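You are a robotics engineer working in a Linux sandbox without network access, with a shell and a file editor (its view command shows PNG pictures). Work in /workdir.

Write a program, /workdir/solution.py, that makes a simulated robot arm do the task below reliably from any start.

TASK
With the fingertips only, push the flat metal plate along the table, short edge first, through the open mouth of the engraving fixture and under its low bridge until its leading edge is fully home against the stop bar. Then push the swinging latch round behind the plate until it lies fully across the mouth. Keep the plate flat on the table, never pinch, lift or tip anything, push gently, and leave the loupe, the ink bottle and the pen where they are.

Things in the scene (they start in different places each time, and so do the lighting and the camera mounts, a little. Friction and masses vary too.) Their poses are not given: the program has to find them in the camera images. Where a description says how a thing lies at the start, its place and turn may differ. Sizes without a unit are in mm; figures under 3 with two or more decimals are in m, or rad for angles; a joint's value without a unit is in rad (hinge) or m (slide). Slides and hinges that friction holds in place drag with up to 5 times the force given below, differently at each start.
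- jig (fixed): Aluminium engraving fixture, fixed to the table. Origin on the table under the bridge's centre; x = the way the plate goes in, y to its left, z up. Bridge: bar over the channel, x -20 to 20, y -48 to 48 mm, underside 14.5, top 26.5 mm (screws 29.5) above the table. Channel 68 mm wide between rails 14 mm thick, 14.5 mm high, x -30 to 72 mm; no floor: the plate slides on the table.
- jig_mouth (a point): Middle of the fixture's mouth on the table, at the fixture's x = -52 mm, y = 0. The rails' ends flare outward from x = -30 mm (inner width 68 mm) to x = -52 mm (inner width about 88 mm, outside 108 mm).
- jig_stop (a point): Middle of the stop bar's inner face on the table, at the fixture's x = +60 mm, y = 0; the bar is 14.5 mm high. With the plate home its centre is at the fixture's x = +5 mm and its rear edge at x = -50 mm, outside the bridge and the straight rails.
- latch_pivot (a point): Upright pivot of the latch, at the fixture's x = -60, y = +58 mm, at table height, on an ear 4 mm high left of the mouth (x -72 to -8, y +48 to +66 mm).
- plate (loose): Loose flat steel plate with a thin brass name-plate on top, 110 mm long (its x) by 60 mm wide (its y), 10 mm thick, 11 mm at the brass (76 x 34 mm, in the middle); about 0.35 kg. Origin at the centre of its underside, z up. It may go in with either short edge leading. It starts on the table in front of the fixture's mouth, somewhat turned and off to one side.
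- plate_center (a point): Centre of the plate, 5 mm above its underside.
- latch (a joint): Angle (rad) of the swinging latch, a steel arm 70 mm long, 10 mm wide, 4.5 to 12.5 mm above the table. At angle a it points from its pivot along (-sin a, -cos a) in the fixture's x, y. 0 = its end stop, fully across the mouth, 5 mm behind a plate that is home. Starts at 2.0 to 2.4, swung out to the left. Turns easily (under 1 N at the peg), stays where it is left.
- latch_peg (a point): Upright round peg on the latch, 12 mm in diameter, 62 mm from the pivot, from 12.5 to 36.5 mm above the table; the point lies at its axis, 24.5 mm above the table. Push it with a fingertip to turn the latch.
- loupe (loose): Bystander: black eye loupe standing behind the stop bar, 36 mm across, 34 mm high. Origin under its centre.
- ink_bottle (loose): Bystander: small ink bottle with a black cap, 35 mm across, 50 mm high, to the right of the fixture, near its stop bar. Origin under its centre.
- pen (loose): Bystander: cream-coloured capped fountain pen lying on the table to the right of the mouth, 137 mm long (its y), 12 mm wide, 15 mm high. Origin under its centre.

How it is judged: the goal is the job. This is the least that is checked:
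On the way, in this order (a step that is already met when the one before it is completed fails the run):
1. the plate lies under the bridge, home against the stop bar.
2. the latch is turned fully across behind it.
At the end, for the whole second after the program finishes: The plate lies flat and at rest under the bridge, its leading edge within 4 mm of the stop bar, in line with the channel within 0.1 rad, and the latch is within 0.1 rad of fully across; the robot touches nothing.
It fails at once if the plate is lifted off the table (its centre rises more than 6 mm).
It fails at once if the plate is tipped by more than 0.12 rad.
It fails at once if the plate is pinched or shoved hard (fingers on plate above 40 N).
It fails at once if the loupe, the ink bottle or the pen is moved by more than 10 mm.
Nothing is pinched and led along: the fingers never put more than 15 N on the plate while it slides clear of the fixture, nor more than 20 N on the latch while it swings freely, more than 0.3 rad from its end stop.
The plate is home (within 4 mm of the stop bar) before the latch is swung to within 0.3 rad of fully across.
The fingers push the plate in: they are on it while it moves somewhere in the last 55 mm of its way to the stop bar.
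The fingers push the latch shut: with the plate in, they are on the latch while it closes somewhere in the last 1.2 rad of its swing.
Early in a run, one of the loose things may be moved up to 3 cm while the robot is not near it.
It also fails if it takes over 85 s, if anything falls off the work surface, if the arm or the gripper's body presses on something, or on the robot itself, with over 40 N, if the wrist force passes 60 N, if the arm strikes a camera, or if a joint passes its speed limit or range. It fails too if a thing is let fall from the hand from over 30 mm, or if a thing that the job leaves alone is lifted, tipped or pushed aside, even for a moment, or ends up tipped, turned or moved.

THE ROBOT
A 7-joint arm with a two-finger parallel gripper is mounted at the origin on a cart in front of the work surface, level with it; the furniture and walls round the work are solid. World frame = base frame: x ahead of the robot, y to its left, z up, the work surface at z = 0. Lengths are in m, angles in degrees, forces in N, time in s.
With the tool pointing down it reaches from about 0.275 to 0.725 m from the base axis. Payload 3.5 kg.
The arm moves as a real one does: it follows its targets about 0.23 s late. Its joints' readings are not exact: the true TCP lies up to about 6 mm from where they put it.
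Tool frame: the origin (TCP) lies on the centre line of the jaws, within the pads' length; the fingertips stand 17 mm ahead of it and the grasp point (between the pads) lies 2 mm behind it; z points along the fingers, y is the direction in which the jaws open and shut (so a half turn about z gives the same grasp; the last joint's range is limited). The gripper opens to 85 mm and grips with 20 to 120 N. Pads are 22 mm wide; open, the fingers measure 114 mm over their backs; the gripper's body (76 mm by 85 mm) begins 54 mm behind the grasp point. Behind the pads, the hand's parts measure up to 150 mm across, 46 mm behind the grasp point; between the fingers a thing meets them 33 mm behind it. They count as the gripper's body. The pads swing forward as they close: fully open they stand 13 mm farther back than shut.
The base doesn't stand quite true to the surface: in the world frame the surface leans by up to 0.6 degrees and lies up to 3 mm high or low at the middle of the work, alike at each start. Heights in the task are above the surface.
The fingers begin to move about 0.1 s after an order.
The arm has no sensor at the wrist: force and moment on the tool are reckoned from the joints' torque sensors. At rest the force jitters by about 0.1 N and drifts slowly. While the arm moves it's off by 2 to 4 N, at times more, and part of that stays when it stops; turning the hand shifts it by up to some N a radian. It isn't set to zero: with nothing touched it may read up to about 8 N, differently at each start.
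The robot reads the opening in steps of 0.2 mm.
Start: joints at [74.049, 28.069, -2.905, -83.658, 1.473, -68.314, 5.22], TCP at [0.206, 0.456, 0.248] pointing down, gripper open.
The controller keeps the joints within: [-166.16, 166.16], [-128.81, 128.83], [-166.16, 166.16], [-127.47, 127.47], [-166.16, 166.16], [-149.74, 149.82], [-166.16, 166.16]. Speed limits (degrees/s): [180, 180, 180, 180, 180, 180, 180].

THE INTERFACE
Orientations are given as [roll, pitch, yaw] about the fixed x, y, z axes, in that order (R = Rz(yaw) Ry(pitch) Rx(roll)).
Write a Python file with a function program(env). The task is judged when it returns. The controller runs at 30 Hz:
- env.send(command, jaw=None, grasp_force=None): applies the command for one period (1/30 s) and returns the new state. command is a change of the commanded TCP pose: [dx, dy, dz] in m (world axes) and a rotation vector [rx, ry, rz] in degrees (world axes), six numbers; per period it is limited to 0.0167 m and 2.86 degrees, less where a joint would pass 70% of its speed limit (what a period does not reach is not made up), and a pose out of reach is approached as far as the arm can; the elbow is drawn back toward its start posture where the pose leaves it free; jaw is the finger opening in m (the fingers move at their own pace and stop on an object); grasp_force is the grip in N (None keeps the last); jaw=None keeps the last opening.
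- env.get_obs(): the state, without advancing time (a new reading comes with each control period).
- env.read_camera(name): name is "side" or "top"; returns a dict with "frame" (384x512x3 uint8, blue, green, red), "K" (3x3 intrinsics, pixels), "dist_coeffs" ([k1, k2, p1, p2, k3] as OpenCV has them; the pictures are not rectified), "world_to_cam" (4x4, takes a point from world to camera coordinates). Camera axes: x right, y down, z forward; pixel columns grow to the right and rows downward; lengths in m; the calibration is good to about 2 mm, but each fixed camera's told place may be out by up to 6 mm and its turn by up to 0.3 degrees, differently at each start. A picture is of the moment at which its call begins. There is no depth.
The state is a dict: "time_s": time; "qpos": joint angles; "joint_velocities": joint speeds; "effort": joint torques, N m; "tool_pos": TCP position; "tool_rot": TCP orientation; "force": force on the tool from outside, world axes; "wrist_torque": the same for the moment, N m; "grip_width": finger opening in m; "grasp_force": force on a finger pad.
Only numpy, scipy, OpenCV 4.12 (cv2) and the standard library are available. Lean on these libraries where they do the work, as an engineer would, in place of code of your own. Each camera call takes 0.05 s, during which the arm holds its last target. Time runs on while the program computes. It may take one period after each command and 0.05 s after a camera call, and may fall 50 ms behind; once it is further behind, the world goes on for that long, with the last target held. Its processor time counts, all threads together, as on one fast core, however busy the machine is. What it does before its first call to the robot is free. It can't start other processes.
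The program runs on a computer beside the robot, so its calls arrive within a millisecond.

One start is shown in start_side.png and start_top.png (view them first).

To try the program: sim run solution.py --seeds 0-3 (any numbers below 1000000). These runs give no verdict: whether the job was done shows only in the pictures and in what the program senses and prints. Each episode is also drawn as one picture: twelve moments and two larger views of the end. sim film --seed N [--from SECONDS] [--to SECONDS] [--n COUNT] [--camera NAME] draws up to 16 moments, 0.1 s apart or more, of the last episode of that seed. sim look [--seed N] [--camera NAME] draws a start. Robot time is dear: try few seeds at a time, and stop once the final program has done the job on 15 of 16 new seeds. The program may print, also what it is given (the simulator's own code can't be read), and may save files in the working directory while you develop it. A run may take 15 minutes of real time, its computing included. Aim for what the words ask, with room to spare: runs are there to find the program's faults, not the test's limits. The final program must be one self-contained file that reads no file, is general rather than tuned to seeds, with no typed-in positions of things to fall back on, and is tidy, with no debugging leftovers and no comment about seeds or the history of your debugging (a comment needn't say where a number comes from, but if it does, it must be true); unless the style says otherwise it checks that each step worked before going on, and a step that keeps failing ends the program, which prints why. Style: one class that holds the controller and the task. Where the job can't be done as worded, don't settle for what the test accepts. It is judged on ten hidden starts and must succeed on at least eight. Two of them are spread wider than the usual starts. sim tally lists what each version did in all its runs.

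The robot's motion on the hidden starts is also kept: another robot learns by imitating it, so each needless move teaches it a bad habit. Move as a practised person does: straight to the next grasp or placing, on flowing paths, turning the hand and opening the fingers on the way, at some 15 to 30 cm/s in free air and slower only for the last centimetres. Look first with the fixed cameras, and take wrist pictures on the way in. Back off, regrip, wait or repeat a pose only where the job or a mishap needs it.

View /workdir/start_side.png

View /workdir/start_top.png

```bash
cd /workdir; ls -la; sim --help; nproc; python3 -c "import scipy,cv2,numpy;print(scipy.__version__,cv2.__version__,numpy.__version__)"
```

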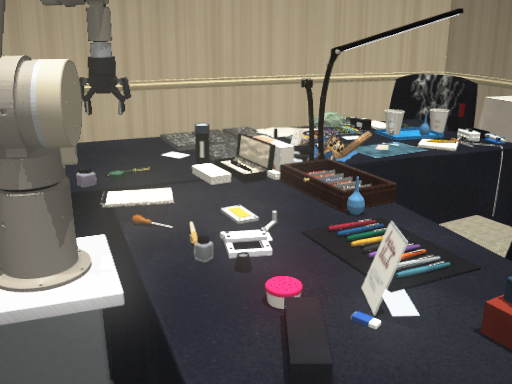

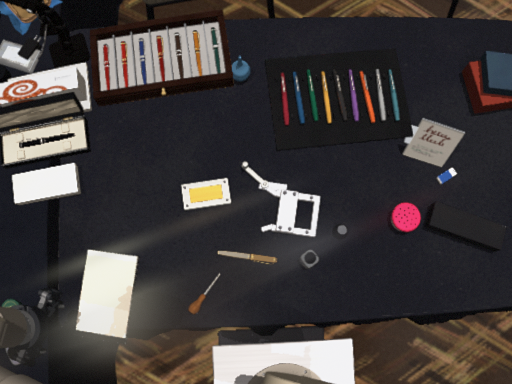

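```text
total 580
drwxr-xr-x  3 agent agent   4096 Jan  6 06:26 .
drwxr-xr-x 23 root  root    4096 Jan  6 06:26 ..
drwxr-xr-x  2 agent agent   4096 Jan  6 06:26 pics
-rw-r--r--  1 agent agent 275918 Jan  1  1970 start_side.png
-rw-r--r--  1 agent agent 299540 Jan  1  1970 start_top.png
usage: sim [-h] {run,look,film,tally} ...

positional arguments:
  {run,look,film,tally}

options:
  -h, --help            show this help message and exit
4
1.16.1 4.12.0 2.3.5
```

```bash
cd /workdir; for c in run look film tally; do sim $c --help; done; ls pics
mkdir -p d; cat > grab.py <<'E'
import numpy as np, pickle, time, os
def program(env):
    o=env.get_obs()
    d={n:env.read_camera(n) for n in ("top","side")}
    d['top2']=env.read_camera('top')
    d['obs']=o
    import hashlib
    k=hashlib.md5(d['top']['frame'].tobytes()).hexdigest()[:6]
    pickle.dump(d,open(f'/workdir/d/{k}.pkl','wb'))
    print(k,o)
    for n in ("top","side"): print({a:b for a,b in d[n].items() if a!='frame'})
E
sim run grab.py --seeds 0-1
```

```text
usage: sim run [-h] [--seeds SEEDS] [--film] program

positional arguments:
  program

options:
  -h, --help     show this help message and exit
  --seeds SEEDS
  --film
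usage: sim look [-h] [--seed SEED] [--camera CAMERA]

options:
  -h, --help       show this help message and exit
  --seed SEED
  --camera CAMERA
usage: sim film [-h] [--seed SEED] [--from START] [--to STOP] [--n N]
                [--camera CAMERA]

options:
  -h, --help       show this help message and exit
  --seed SEED
  --from START
  --to STOP
  --n N
  --camera CAMERA
usage: sim tally [-h] [program]

positional arguments:
  program

options:
  -h, --help  show this help message and exit
seed 0: ran (1.45 s)
  peaks (forces smoothed over 0.04 s; joint_speed as a share of its limit): {'wrist_N': 0.06, 'joint_speed': 0.0}
  printed:
    2c8e7b {'time_s': 0.0, 'qpos': array([ 74.0499131 ,  28.07187014,  -2.80682192, -83.66314544,
             1.53024705, -68.3136147 ,   5.21979953]), 'joint_velocities': array([-0.05773715, -0.07995982, -0.06773228,  0.03884706,  0.11661685,
            0.23362085,  0.01493312]), 'effort': array([  0.50912343, -77.2643637 ,  -7.39236662,  27.08709808,
            -1.64107712,  -1.44282229,  -0.20738507]), 'tool_pos': array([0.20453402, 0.45630557, 0.24800823]), 'tool_rot': array([-1.79900339e+02,  2.32235472e-02,  6.57875775e+01]), 'force': array([ 2.70115818,  3.57518819, -5.8853262 ]), 'wrist_torque': array([ 0.4329148 , -0.68499917, -0.21956091]), 'grasp_force': 0.0, 'grip_width': 0.085324}
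    {'K': array([[578.73778698,   0.        , 250.31198498],
           [  0.        , 578.73778698, 190.83553997],
           [  0.        ,   0.        ,   1.        ]]), 'dist_coeffs': array([-0.24938615,  0.        ,  0.        ,  0.        ,  0.        ]), 'world_to_cam': array([[-0.00426712, -0.99996318,  0.00744578,  0.09321982],
           [-0.97718944,  0.00258874, -0.21235369,  0.49347277],
           [ 0.21232659, -0.00818208, -0.97716451,  1.25762364],
           [ 0.        ,  0.        ,  0.        ,  1.        ]])}
    {'K': array([[527.56163545,   0.        , 248.81279831],
           [  0.        , 527.56163545, 198.00693072],
           [  0.        ,   0.        ,   1.        ]]), 'dist_coeffs': array([-0.08668671,  0.        ,  0.        ,  0.        ,  0.        ]), 'world_to_cam': array([[ 0.92721361, -0.3740176 , -0.0196408 , -0.41752969],
           [-0.13811819, -0.29271752, -0.94617113,  0.13284392],
           [ 0.34813545,  0.8800155 , -0.32307031,  1.10313347],
           [ 0.        ,  0.        ,  0.        ,  1.        ]])}
seed 1: ran (1.45 s)
  peaks (forces smoothed over 0.04 s; joint_speed as a share of its limit): {'wrist_N': 0.06, 'joint_speed': 0.0}
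  printed:
    7fdd3a {'time_s': 0.0, 'qpos': array([ 74.05002238,  28.07197029,  -2.80697432, -83.66325422,
             1.53027792, -68.31332566,   5.21958354]), 'joint_velocities': array([-0.03545267, -0.02336522,  0.22301206,  0.17068096,  0.135746  ,
            0.117947  ,  0.05859249]), 'effort': array([  1.02047566, -75.44011284,  -5.90265761,  29.29411103,
            -2.02793307,   1.03065762,  -0.24628095]), 'tool_pos': array([0.20453435, 0.45630585, 0.24800698]), 'tool_rot': array([-1.79900380e+02,  2.31349504e-02,  6.57877538e+01]), 'force': array([ 0.0858234, -4.5608293, -1.5487065]), 'wrist_torque': array([-0.21290769,  0.07037111, -0.24873601]), 'grasp_force': 0.0, 'grip_width': 0.085324}
    {'K': array([[578.73778698,   0.        , 250.31198498],
           [  0.        , 578.73778698, 190.83553997],
           [  0.        ,   0.        ,   1.        ]]), 'dist_coeffs': array([-0.24938615,  0.        ,  0.        ,  0.        ,  0.        ]), 'world_to_cam': array([[-0.01898277, -0.99977428,  0.00954153,  0.08290069],
           [-0.98191791,  0.01684421, -0.18855635,  0.46044207],
           [ 0.18835307, -0.01294832, -0.98201602,  1.26531352],
           [ 0.        ,  0.        ,  0.        ,  1.        ]])}
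    {'K': array([[527.56163545,   0.        , 248.81279831],
           [  0.        , 527.56163545, 198.00693072],
           [  0.        ,   0.        ,   1.        ]]), 'dist_coeffs': array([-0.08668671,  0.        ,  0.        ,  0.        ,  0.        ]), 'world_to_cam': array([[ 0.93195005, -0.36250641, -0.00762962, -0.42514011],
           [-0.13541261, -0.32845183, -0.93476351,  0.11422944],
           [ 0.3363518 ,  0.87218604, -0.35518864,  1.1079235 ],
           [ 0.        ,  0.        ,  0.        ,  1.        ]])}
2 run
```

```bash
cd /workdir; sim run grab.py --seeds 2-13 | grep -E "^seed|time_s" | cut -c1-40; sim look --seed 0 --camera top; sim look --seed 0; ls pics
cat > v.py <<'E'
import pickle,glob,cv2,numpy as np,os
fs=sorted(glob.glob('d/*.pkl'),key=os.path.getmtime)
for i,f in enumerate(fs): os.rename(f,f'd/s{i:02d}.pk')
fs=sorted(glob.glob('d/*.pk'))
ims=[pickle.load(open(f,'rb'))['top']['frame'][110:330,120:400] for f in fs]
ims+= [ims[0]*0]*2
cv2.imwrite('m.png',cv2.resize(np.vstack([np.hstack(ims[i:i+4]) for i in range(0,16,4)]),None,fx=1.6,fy=1.6,interpolation=cv2.INTER_CUBIC))
E
python3 v.py
```

View /workdir/m.png

```text
seed 2: ran (1.45 s)
    e71b6d {'time_s': 0.0, 'qpos': array
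seed 3: ran (1.45 s)
    e5c7f8 {'time_s': 0.0, 'qpos': array
seed 4: ran (1.45 s)
    0e9678 {'time_s': 0.0, 'qpos': array
seed 5: ran (1.45 s)
    e865aa {'time_s': 0.0, 'qpos': array
seed 6: ran (1.45 s)
    f1ab4e {'time_s': 0.0, 'qpos': array
seed 7: ran (1.45 s)
    3a0c09 {'time_s': 0.0, 'qpos': array
seed 8: ran (1.45 s)
    e50a5e {'time_s': 0.0, 'qpos': array
seed 9: ran (1.45 s)
    6b1b3a {'time_s': 0.0, 'qpos': array
seed 10: ran (1.45 s)
    0b897e {'time_s': 0.0, 'qpos': array
seed 11: ran (1.45 s)
    b2a4bd {'time_s': 0.0, 'qpos': array
seed 12: ran (1.45 s)
    e3e3b4 {'time_s': 0.0, 'qpos': array
seed 13: ran (1.45 s)
    e7c2ce {'time_s': 0.0, 'qpos': array
picture: /workdir/pics/look_1.png
picture: /workdir/pics/look_2.png
look_1.png
look_2.png
```

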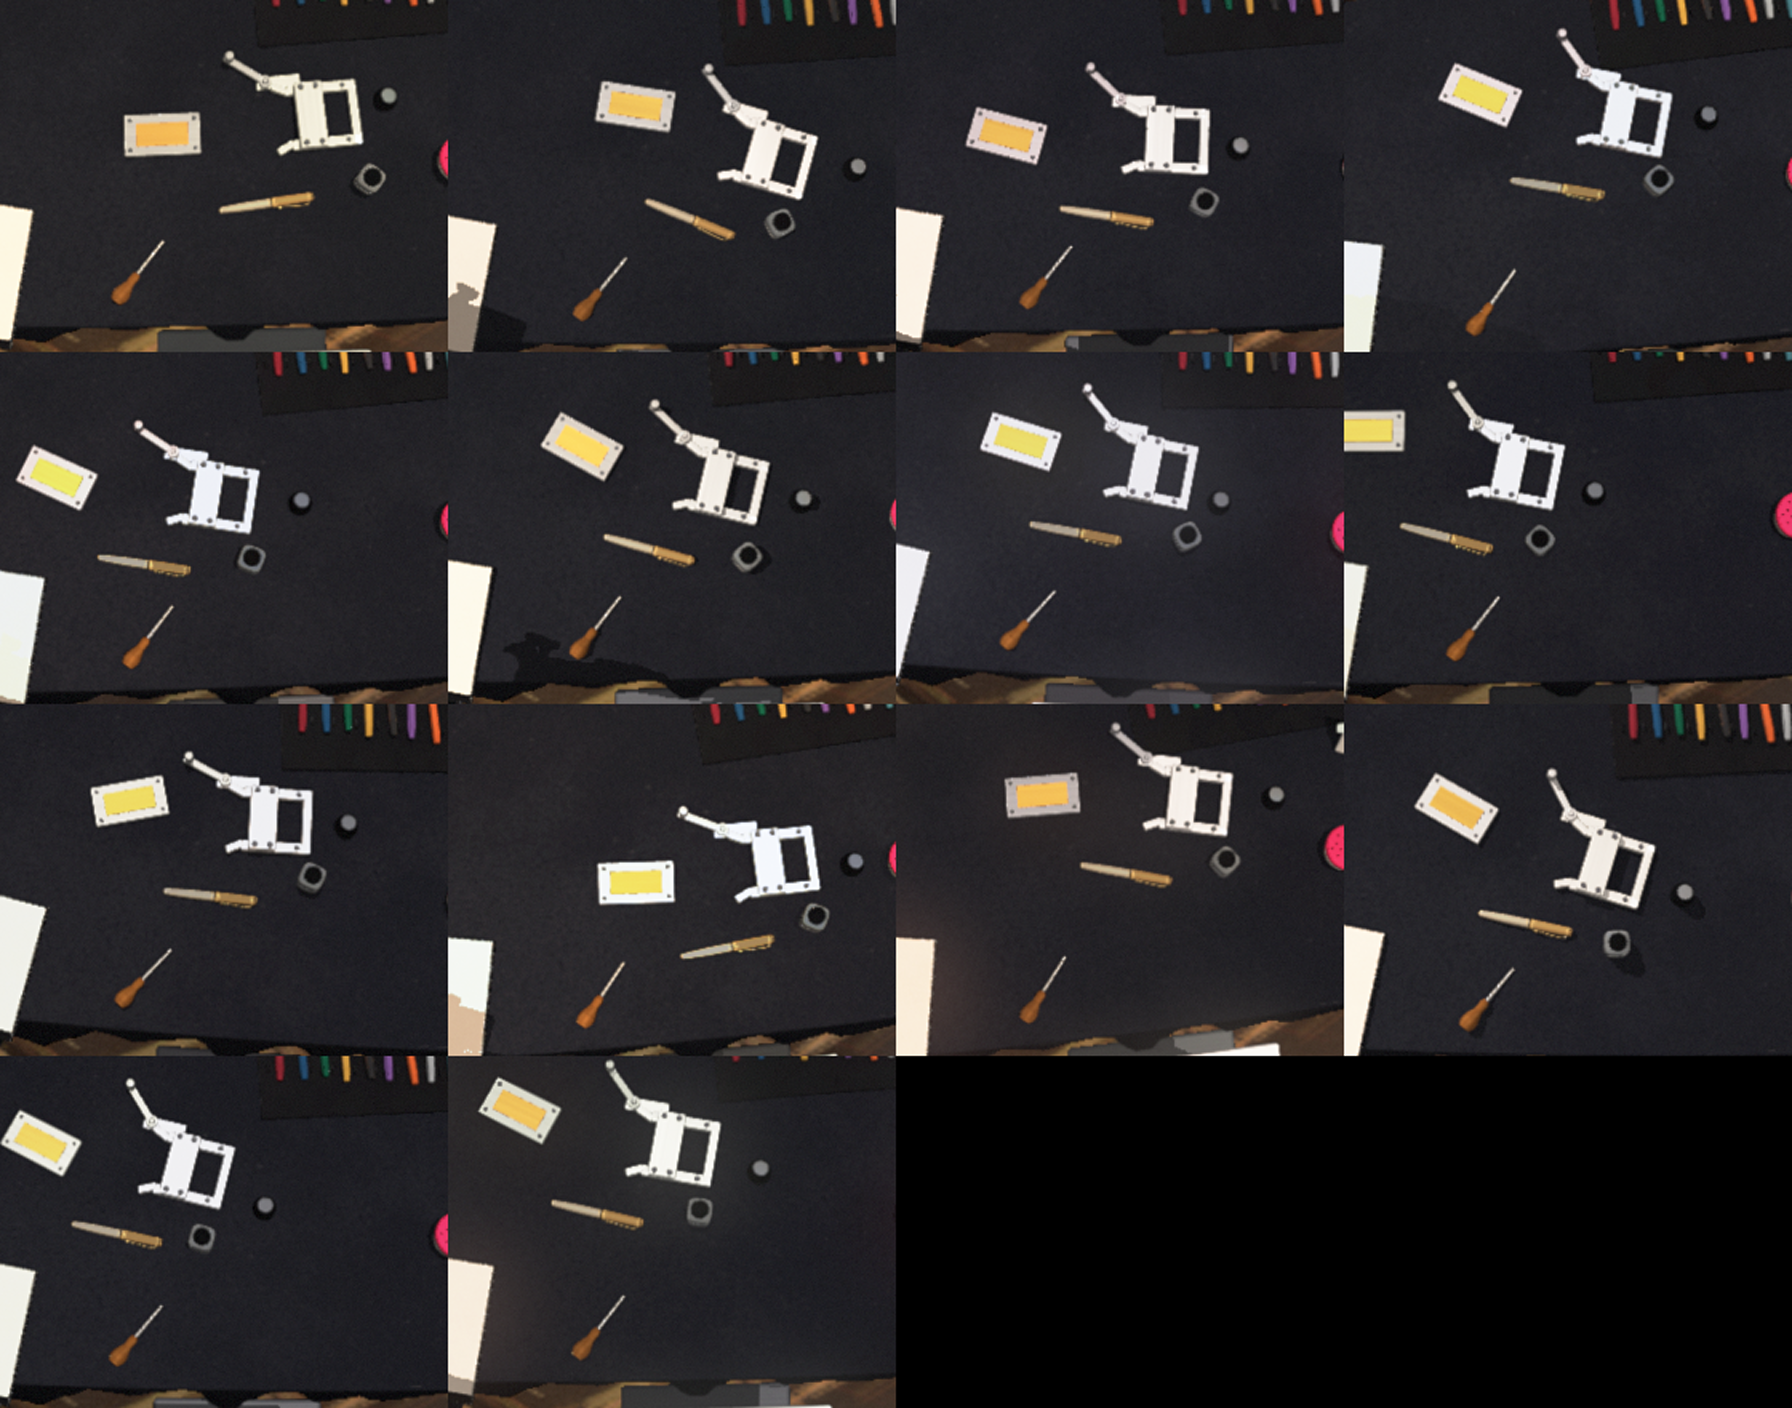

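```bash
cd /workdir; cat > v.py <<'E'
import pickle,glob,cv2,numpy as np,os
fs=sorted(glob.glob('d/*.pk'))
D=[pickle.load(open(f,'rb')) for f in fs]
a=cv2.resize(D[0]['top']['frame'][130:220,185:365],None,fx=8,fy=8,interpolation=cv2.INTER_CUBIC)
b=cv2.resize(D[0]['side']['frame'][180:270,150:330],None,fx=8,fy=8,interpolation=cv2.INTER_CUBIC)
cv2.imwrite('m.png',np.vstack([a,b]))
for d in D:
    print([np.round(np.linalg.inv(d[n]['world_to_cam'])[:3,3],3) for n in ('top','side')])
E
python3 v.py
```

View /workdir/m.png

View /workdir/pics/look_2.png

```text
[array([0.215, 0.092, 1.329]), array([ 0.039, -1.083,  0.497])]
[array([0.216, 0.102, 1.333]), array([ 0.021, -1.088,  0.474])]
[array([0.217, 0.084, 1.352]), array([ 0.021, -1.09 ,  0.489])]
[array([0.218, 0.09 , 1.325]), array([ 0.028, -1.082,  0.498])]
[array([0.192, 0.09 , 1.355]), array([ 0.05 , -1.093,  0.483])]
[array([0.202, 0.084, 1.358]), array([ 0.044, -1.088,  0.492])]
[array([0.2  , 0.071, 1.356]), array([ 0.024, -1.093,  0.498])]
[array([0.217, 0.1  , 1.325]), array([ 0.023, -1.107,  0.468])]
[array([0.19 , 0.085, 1.352]), array([ 0.04 , -1.108,  0.481])]
[array([0.191, 0.096, 1.347]), array([ 0.05 , -1.08 ,  0.491])]
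[array([0.205, 0.086, 1.359]), array([ 0.036, -1.068,  0.474])]
[array([0.193, 0.088, 1.327]), array([ 0.027, -1.091,  0.479])]
[array([0.197, 0.082, 1.358]), array([ 0.044, -1.099,  0.494])]
[array([0.216, 0.076, 1.335]), array([ 0.049, -1.106,  0.478])]
```

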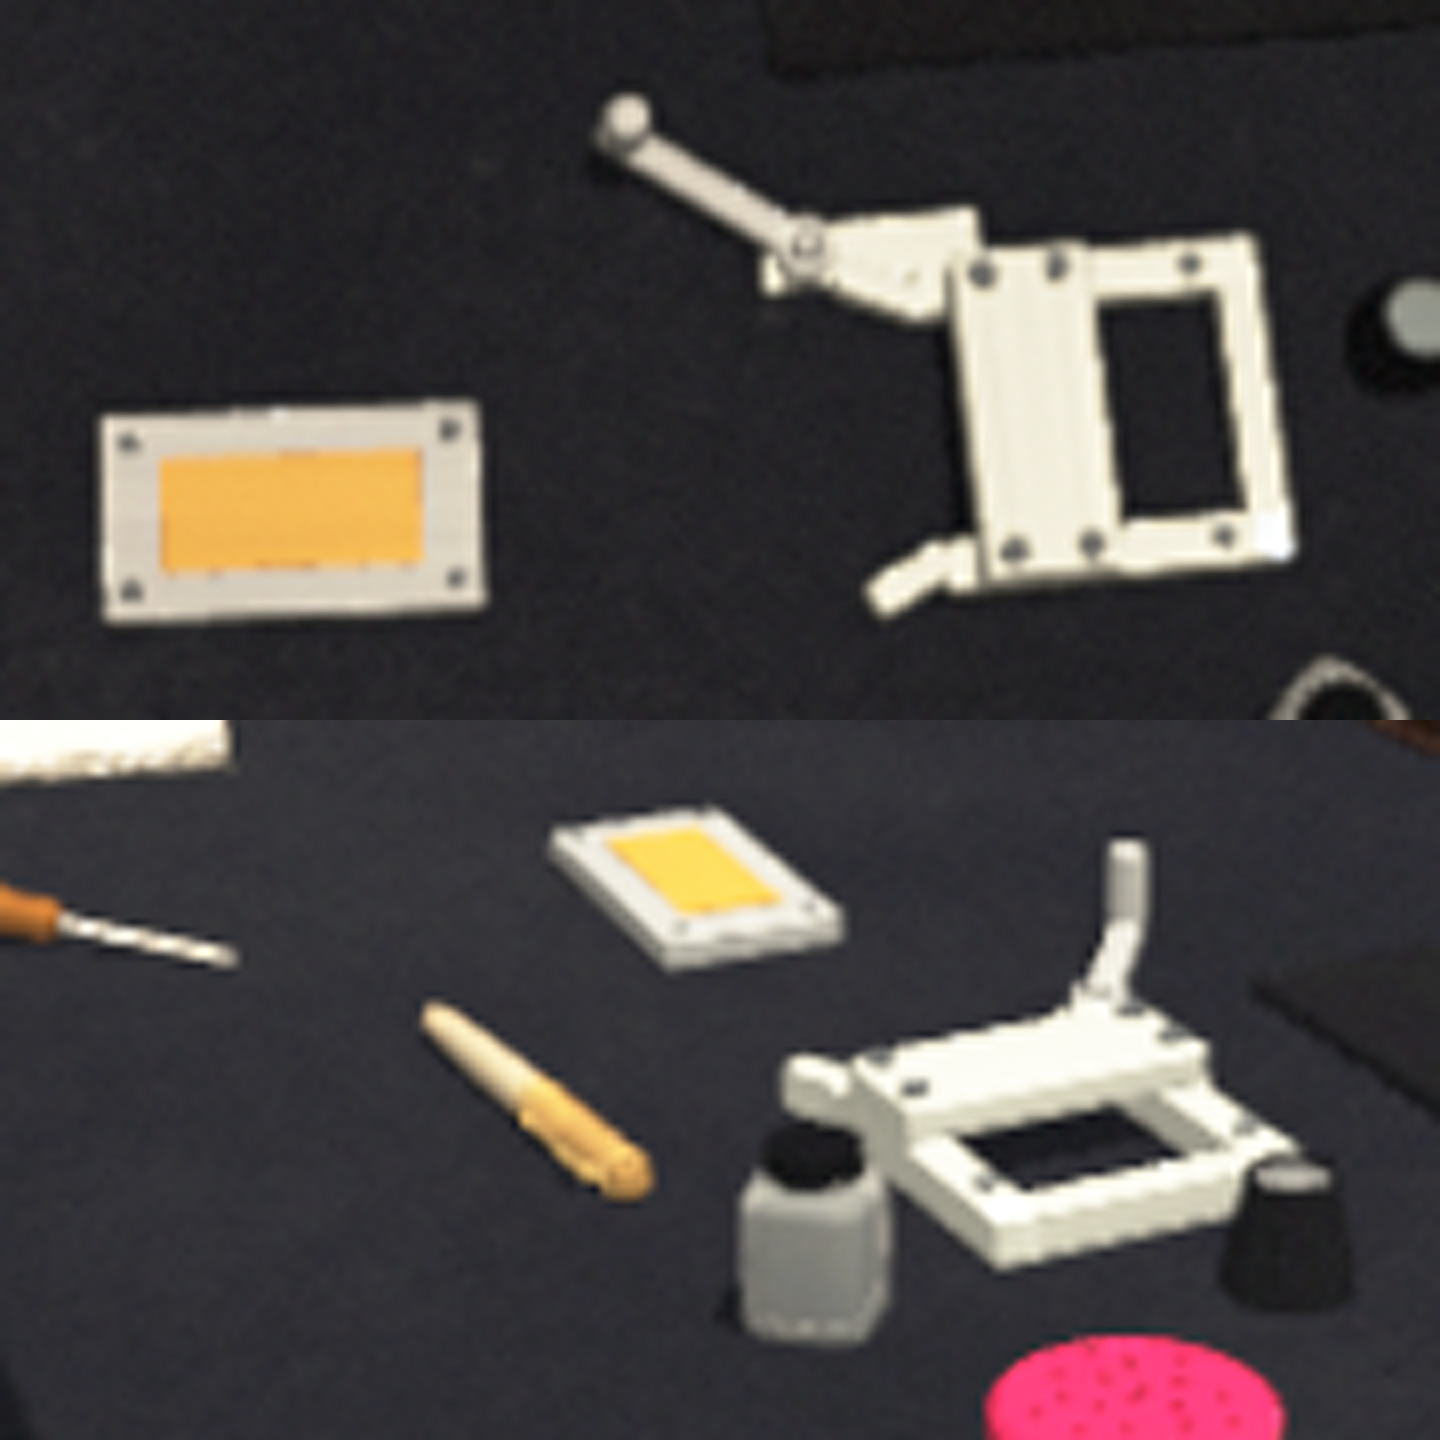

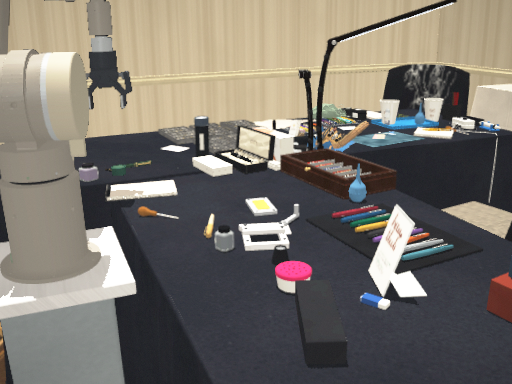

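```bash
cd /workdir; cat > vis.py <<'E'
import cv2, numpy as np
from scipy.ndimage import map_coordinates
from scipy.optimize import least_squares
def rot(a):
    c,s=np.cos(a),np.sin(a); return np.array([[c,-s],[s,c]])
def place(pose,p):
    p=np.array(p,float); p[...,:2]=p[...,:2]@rot(pose[2]).T+pose[:2]; return p
def box(x0,x1,y0,y1,z0,z1):
    return np.array([[x0,y0],[x1,y0],[x1,y1],[x0,y1]])*1e-3,z0*1e-3,z1*1e-3
PLATE=[box(-55,55,-30,30,0,10)]
JIG=[box(-20,20,-48,48,14.5,26.5),box(-30,72,34,48,0,14.5),box(-30,72,-48,-34,0,14.5),box(60,72,-34,34,0,14.5),box(-72,-8,48,66,0,4),
 (np.array([[-30,34],[-25,44],[-47,54],[-52,44]])*1e-3,0,.0145),(np.array([[-52,-44],[-47,-54],[-25,-44],[-30,-34]])*1e-3,0,.0145)]
def proj(cam,P):
    T=cam['world_to_cam'];q=np.asarray(P)@T[:3,:3].T+T[:3,3]
    n=q[...,:2]/q[...,2:]; r2=(n*n).sum(-1,keepdims=True);k=cam['dist_coeffs']
    n=n*(1+k[0]*r2); K=cam['K']; return n*K[[0,1],[0,1]]+K[:2,2]
def ortho(cam,x0,x1,y0,y1,z,res):
    X,Y=np.meshgrid(np.arange(x0,x1,res),np.arange(y0,y1,res))
    uv=proj(cam,np.dstack([X,Y,X*0+z])).astype(np.float32)
    return cv2.remap(cam['frame'],uv,None,cv2.INTER_LINEAR)
E
cat > v.py <<'E'
from vis import *
import pickle,glob
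D=[pickle.load(open(f,'rb')) for f in sorted(glob.glob('d/*.pk'))]
out=[]
for d in D[:8]:
    o=ortho(d['top'],.2,.8,-.4,.5,.012,.002); out.append(o)
cv2.imwrite('m.png',np.vstack([np.hstack(out[:4]),np.hstack(out[4:])]))
E
python3 v.py
```

View /workdir/m.png

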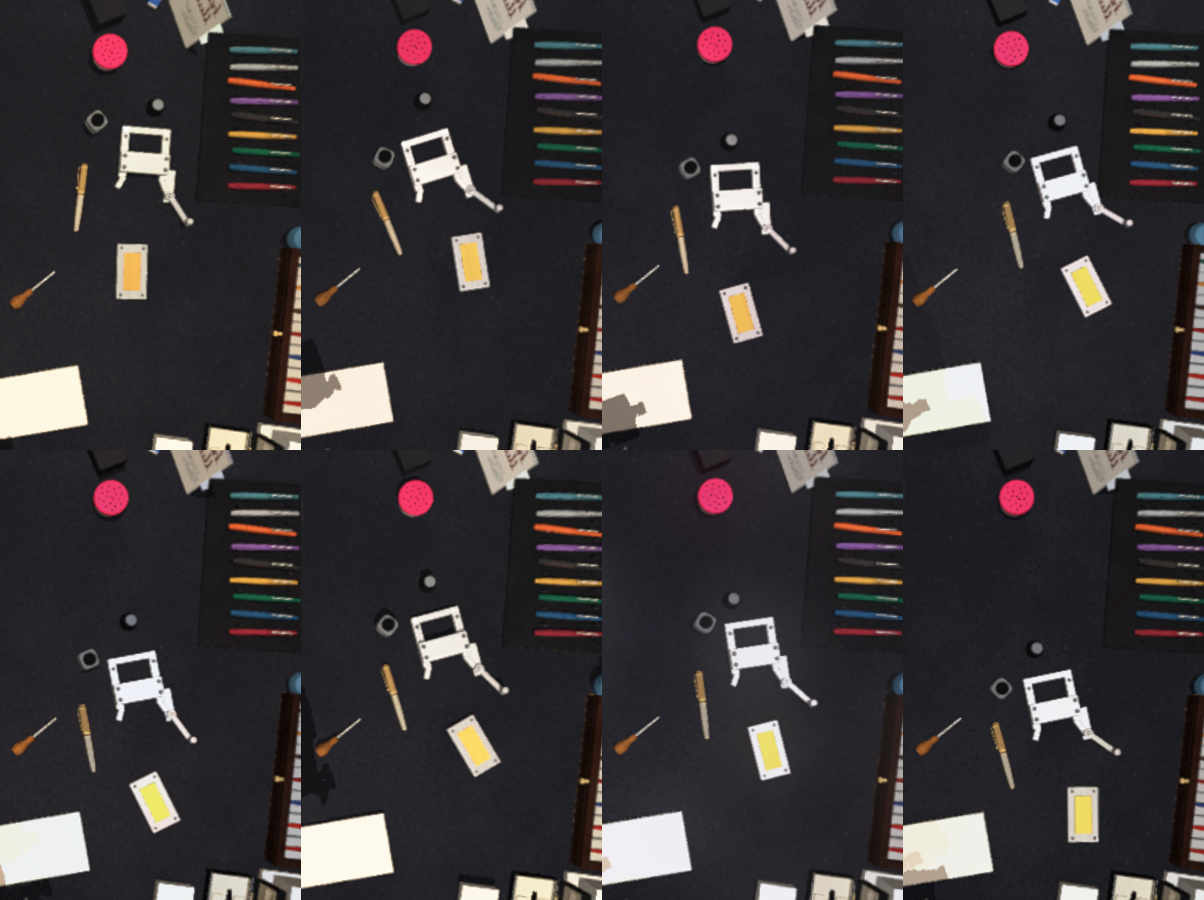

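```bash
cd /workdir; cat >> vis.py <<'E'

def centre(cam):
    T=cam['world_to_cam']; return -T[:3,:3].T@T[:3,3]
def hull(cam,pose,prism):
    poly,z0,z1=prism
    P=np.vstack([np.c_[poly,np.full(len(poly),z)] for z in (z0,z1)])
    return cv2.convexHull(proj(cam,place(pose,P)).astype(np.float32))
def outline(cam,pose,model,step=.004):
    eye=(centre(cam)[:2]-pose[:2])@rot(pose[2])
    P,Q,own=[],[],[]
    for i,(poly,z0,z1) in enumerate(model):
        for a,b in zip(poly,np.roll(poly,-1,0)):
            L=np.linalg.norm(b-a);t=(b-a)/L;n=np.array([t[1],-t[0]])
            z=z0 if n@(eye-a)>0 else z1
            for s in np.arange(.003,L-.002,step):
                P.append([*(a+s*t),z]);Q.append([*t,0]);own.append(i)
    P,Q=np.array(P),np.array(Q)
    u=proj(cam,place(pose,P));t=proj(cam,place(pose,P+1e-3*Q))-u
    N=np.c_[-t[:,1],t[:,0]]/np.linalg.norm(t,axis=1)[:,None]
    H=[hull(cam,pose,m) for m in model]
    ok=[all(cv2.pointPolygonTest(h,tuple(p),True)<-1 for h in H) for p in u+2.5*N]
    return P[ok],N[ok]
def edges(gray,u,N,reach):
    s=np.arange(-reach-1.5,reach+1.51,.25)
    g=u[:,None]+s[None,:,None]*N[:,None]
    v=map_coordinates(gray,[g[...,1],g[...,0]],order=1,mode='nearest')
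    inn,out=v[:,:-12],v[:,12:]
    drop=(v[:,3:-9]-v[:,9:-3])*(out<.6*inn)*(inn-out>35)
    k=drop.argmax(1);r=np.arange(len(u))
    w=np.maximum(-np.diff(v,axis=1),0)
    idx=k[:,None]+np.arange(12);w=w[r[:,None],idx]
    d=(w*(s[idx]+.125)).sum(1)/(w.sum(1)+1e-6)
    return d,drop[r,k]>15
def fit(cam,pose,model,reaches=(4,2,1.5)):
    gray=cv2.cvtColor(cam['frame'],cv2.COLOR_BGR2GRAY).astype(np.float32)
    pose=np.array(pose,float)
    P,N=outline(cam,pose,model)
    for reach in reaches:
        u=proj(cam,place(pose,P));d,ok=edges(gray,u,N,reach)
        tgt=(u+d[:,None]*N)[ok]
        f=lambda x:np.r_[((proj(cam,place(x[:3],P[ok]))-tgt)*N[ok]).sum(1)+x[3],x[3]]
        r=least_squares(f,np.r_[pose,0],loss='cauchy',f_scale=.4,x_scale=[.002,.002,.04,1],max_nfev=8)
        pose=r.x[:3]
    return pose,(abs(r.fun[:-1])<.7).sum()/len(P),r.x[3],np.median(abs(r.fun))
def search(cam,model,area):
    res=.003;x0,y0=.2,-.5
    g=cv2.cvtColor(ortho(cam,x0,.8,y0,.5,.012,res),cv2.COLOR_BGR2GRAY)
    m=(g>np.median(g)+55).astype(np.uint8)
    n,lab,st,ce=cv2.connectedComponentsWithStats(m)
    best=(-1,None);R=32
    tps=[]
    for a in np.radians(np.arange(0,360,5)):
        t=np.zeros((2*R+1,2*R+1),np.uint8)
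        for poly,_,_ in model: cv2.fillConvexPoly(t,np.round((poly@rot(a).T/res+R)*16).astype(np.int32),1,shift=4)
        tps.append((a,t.astype(np.float32)))
    for i in range(1,n):
        if not .6<st[i,4]*res*res/area<1.8: continue
        crop=cv2.getRectSubPix((lab==i).astype(np.float32),(2*R+25,2*R+25),tuple(ce[i]))
        for a,t in tps:
            _,s,_,l=cv2.minMaxLoc(cv2.matchTemplate(crop,t,cv2.TM_CCORR_NORMED))
            if s>best[0]: best=(s,np.r_[(ce[i]+l-12)*res+[x0,y0],a])
    return best
def draw(cam,items,c,half=70,k=5):
    c=proj(cam,c).astype(int);o=c-[half,half*2//3]
    im=cv2.resize(cam['frame'][o[1]:o[1]+half*4//3,o[0]:o[0]+2*half],None,fx=k,fy=k,interpolation=cv2.INTER_CUBIC)
    for pose,m in items:
        P,N=outline(cam,pose,m)
        for p in proj(cam,place(pose,P)): cv2.circle(im,tuple(np.round((p-o+.5)*k-.5).astype(int)),1,(0,0,255),-1)
    return im
E
cat > v.py <<'E'
from vis import *
import pickle,glob,time
np.set_printoptions(precision=3,suppress=True,linewidth=200)
D=[pickle.load(open(f,'rb')) for f in sorted(glob.glob('d/*.pk'))]
out=[]
for d in D:
    t=time.process_time()
    sj,j=search(d['top'],JIG,.0085);sp,p=search(d['top'],PLATE,.0066);t1=time.process_time()
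    j,*qj=fit(d['top'],j,JIG);p,*qp=fit(d['top'],p,PLATE);t2=time.process_time()
    js,*qjs=fit(d['side'],j,JIG,(7,4,2,1.5));ps,*qps=fit(d['side'],p+js-j,PLATE,(5,2,1.5))
    rel=lambda p,j:np.r_[(p-j)[:2]@rot(j[2])*1e3,(np.degrees(p[2]-j[2])+90)%180-90]
    print(f'{sj:.2f} {sp:.2f} {t1-t:.2f} {t2-t1:.2f}',j,np.round(rel(p,j),1),np.round(rel(ps,js),1),np.round(rel(js,j),1),np.round([qj,qp,qjs,qps],2).ravel())
    c=[*(j[:2]+p[:2])/2,0]
    out.append(np.hstack([draw(d['top'],[(j,JIG),(p,PLATE)],c,90,4),draw(d['side'],[(js,JIG),(ps,PLATE)],c,60,6)]))
cv2.imwrite('m.png',np.vstack([out[0],out[5],out[10]]))
E
python3 v.py
```

View /workdir/m.png

```text
0.93 0.99 0.18 0.02 [ 0.488 -0.074  4.788] [-217.5   -7.3   -3. ] [-208.3   -2.6   -3.7] [13.5  3.8  0.6] [ 0.89 -0.22  0.17  1.   -0.13  0.13  0.82 -0.16  0.15  0.82 -0.98  0.18]
0.94 0.99 0.21 0.02 [ 0.467 -0.062  4.415] [-198.    15.5    7.9] [-193.3   16.5    7.6] [ 3.4 -6.1  0.2] [ 0.87 -0.04  0.18  1.   -0.14  0.12  0.89  0.03  0.12  1.   -0.34  0.14]
0.92 0.99 0.21 0.02 [ 0.47  -0.001  4.647] [-227.1   -6.4  -11.7] [-216.6   -8.2  -11.4] [ 2.9 -1.5 -0.3] [ 0.9  -0.1   0.18  1.   -0.15  0.06  0.79 -0.11  0.24  0.96 -0.24  0.11]
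0.95 0.98 0.18 0.02 [ 0.521 -0.028  4.441] [-205.1   -8.6  -11.3] [-202.7   -8.7  -11.7] [1.9 4.9 0.6] [ 0.86 -0.1   0.24  1.   -0.29  0.04  0.8  -0.15  0.18  1.   -0.1   0.11]
0.93 0.99 0.18 0.02 [0.476 0.08  4.524] [-227.3   -8.3  -15.8] [-227.   -11.8  -15.5] [-12.8   0.2   0.1] [ 0.84 -0.07  0.23  1.   -0.21  0.13  0.86 -0.02  0.16  0.94 -0.13  0.11]
0.95 0.99 0.18 0.02 [ 0.485 -0.007  4.449] [-207.     7.5  -15.4] [-207.5    4.9  -14.9] [-12.5  -4.2  -0.2] [ 0.87  0.01  0.22  1.   -0.09  0.05  0.83  0.08  0.11  1.   -0.08  0.12]
0.93 0.99 0.18 0.02 [0.504 0.011 4.565] [-191.4    2.7   -5.8] [-187.4    3.    -6. ] [-13.3   3.4  -0.2] [ 0.87 -0.12  0.21  1.   -0.17  0.05  0.77  0.04  0.13  1.   -0.1   0.08]
0.94 1.00 0.19 0.02 [0.502 0.118 4.506] [-218.3   13.8   11.4] [-221.6   14.4   11.6] [-2.  -6.7  0.1] [ 0.85 -0.07  0.19  1.   -0.29  0.09  0.77 -0.05  0.17  0.94 -0.96  0.22]
0.95 0.99 0.18 0.02 [0.525 0.016 4.721] [-201.9   15.4   14.5] [-209.1   21.5   14.2] [ -2.  -14.5   0.9] [ 0.85 -0.15  0.2   1.   -0.21  0.14  0.71 -0.07  0.14  0.98 -1.13  0.09]
0.93 0.98 0.21 0.02 [ 0.438 -0.09   4.724] [-196.    -8.5   -4.2] [-189.4   -6.2   -4.6] [3.5 1.  0.5] [ 0.91 -0.1   0.17  1.   -0.    0.13  0.76 -0.08  0.16  0.95 -0.51  0.14]
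0.94 0.99 0.18 0.02 [ 0.528 -0.063  4.47 ] [-209.5  -19.6   11.8] [-208.4  -18.1   11.3] [-12.3  -1.4   0.3] [ 0.85 -0.12  0.22  1.   -0.2   0.15  0.81 -0.05  0.13  0.73 -0.34  0.21]
0.95 0.99 0.22 0.02 [0.461 0.015 4.426] [-224.    16.2  -12.8] [-223.7   14.6  -12.4] [-17.7   7.1  -0.1] [ 0.88 -0.03  0.22  1.   -0.18  0.07  0.82  0.07  0.1   1.   -0.03  0.05]
0.94 0.98 0.19 0.02 [0.522 0.116 4.482] [-216.4  -14.9  -13.2] [-209.9  -16.3  -13.6] [ 3.1 -7.5  0.5] [ 0.87 -0.07  0.19  1.   -0.16  0.09  0.83 -0.06  0.18  0.93 -0.15  0.06]
0.94 0.99 0.19 0.02 [0.537 0.071 4.518] [-227.8   17.4  -17.1] [-222.1   16.5  -17.4] [-1.5 -5.7  0.1] [ 0.87 -0.07  0.21  1.   -0.17  0.1   0.84  0.07  0.11  1.   -0.08  0.07]
```

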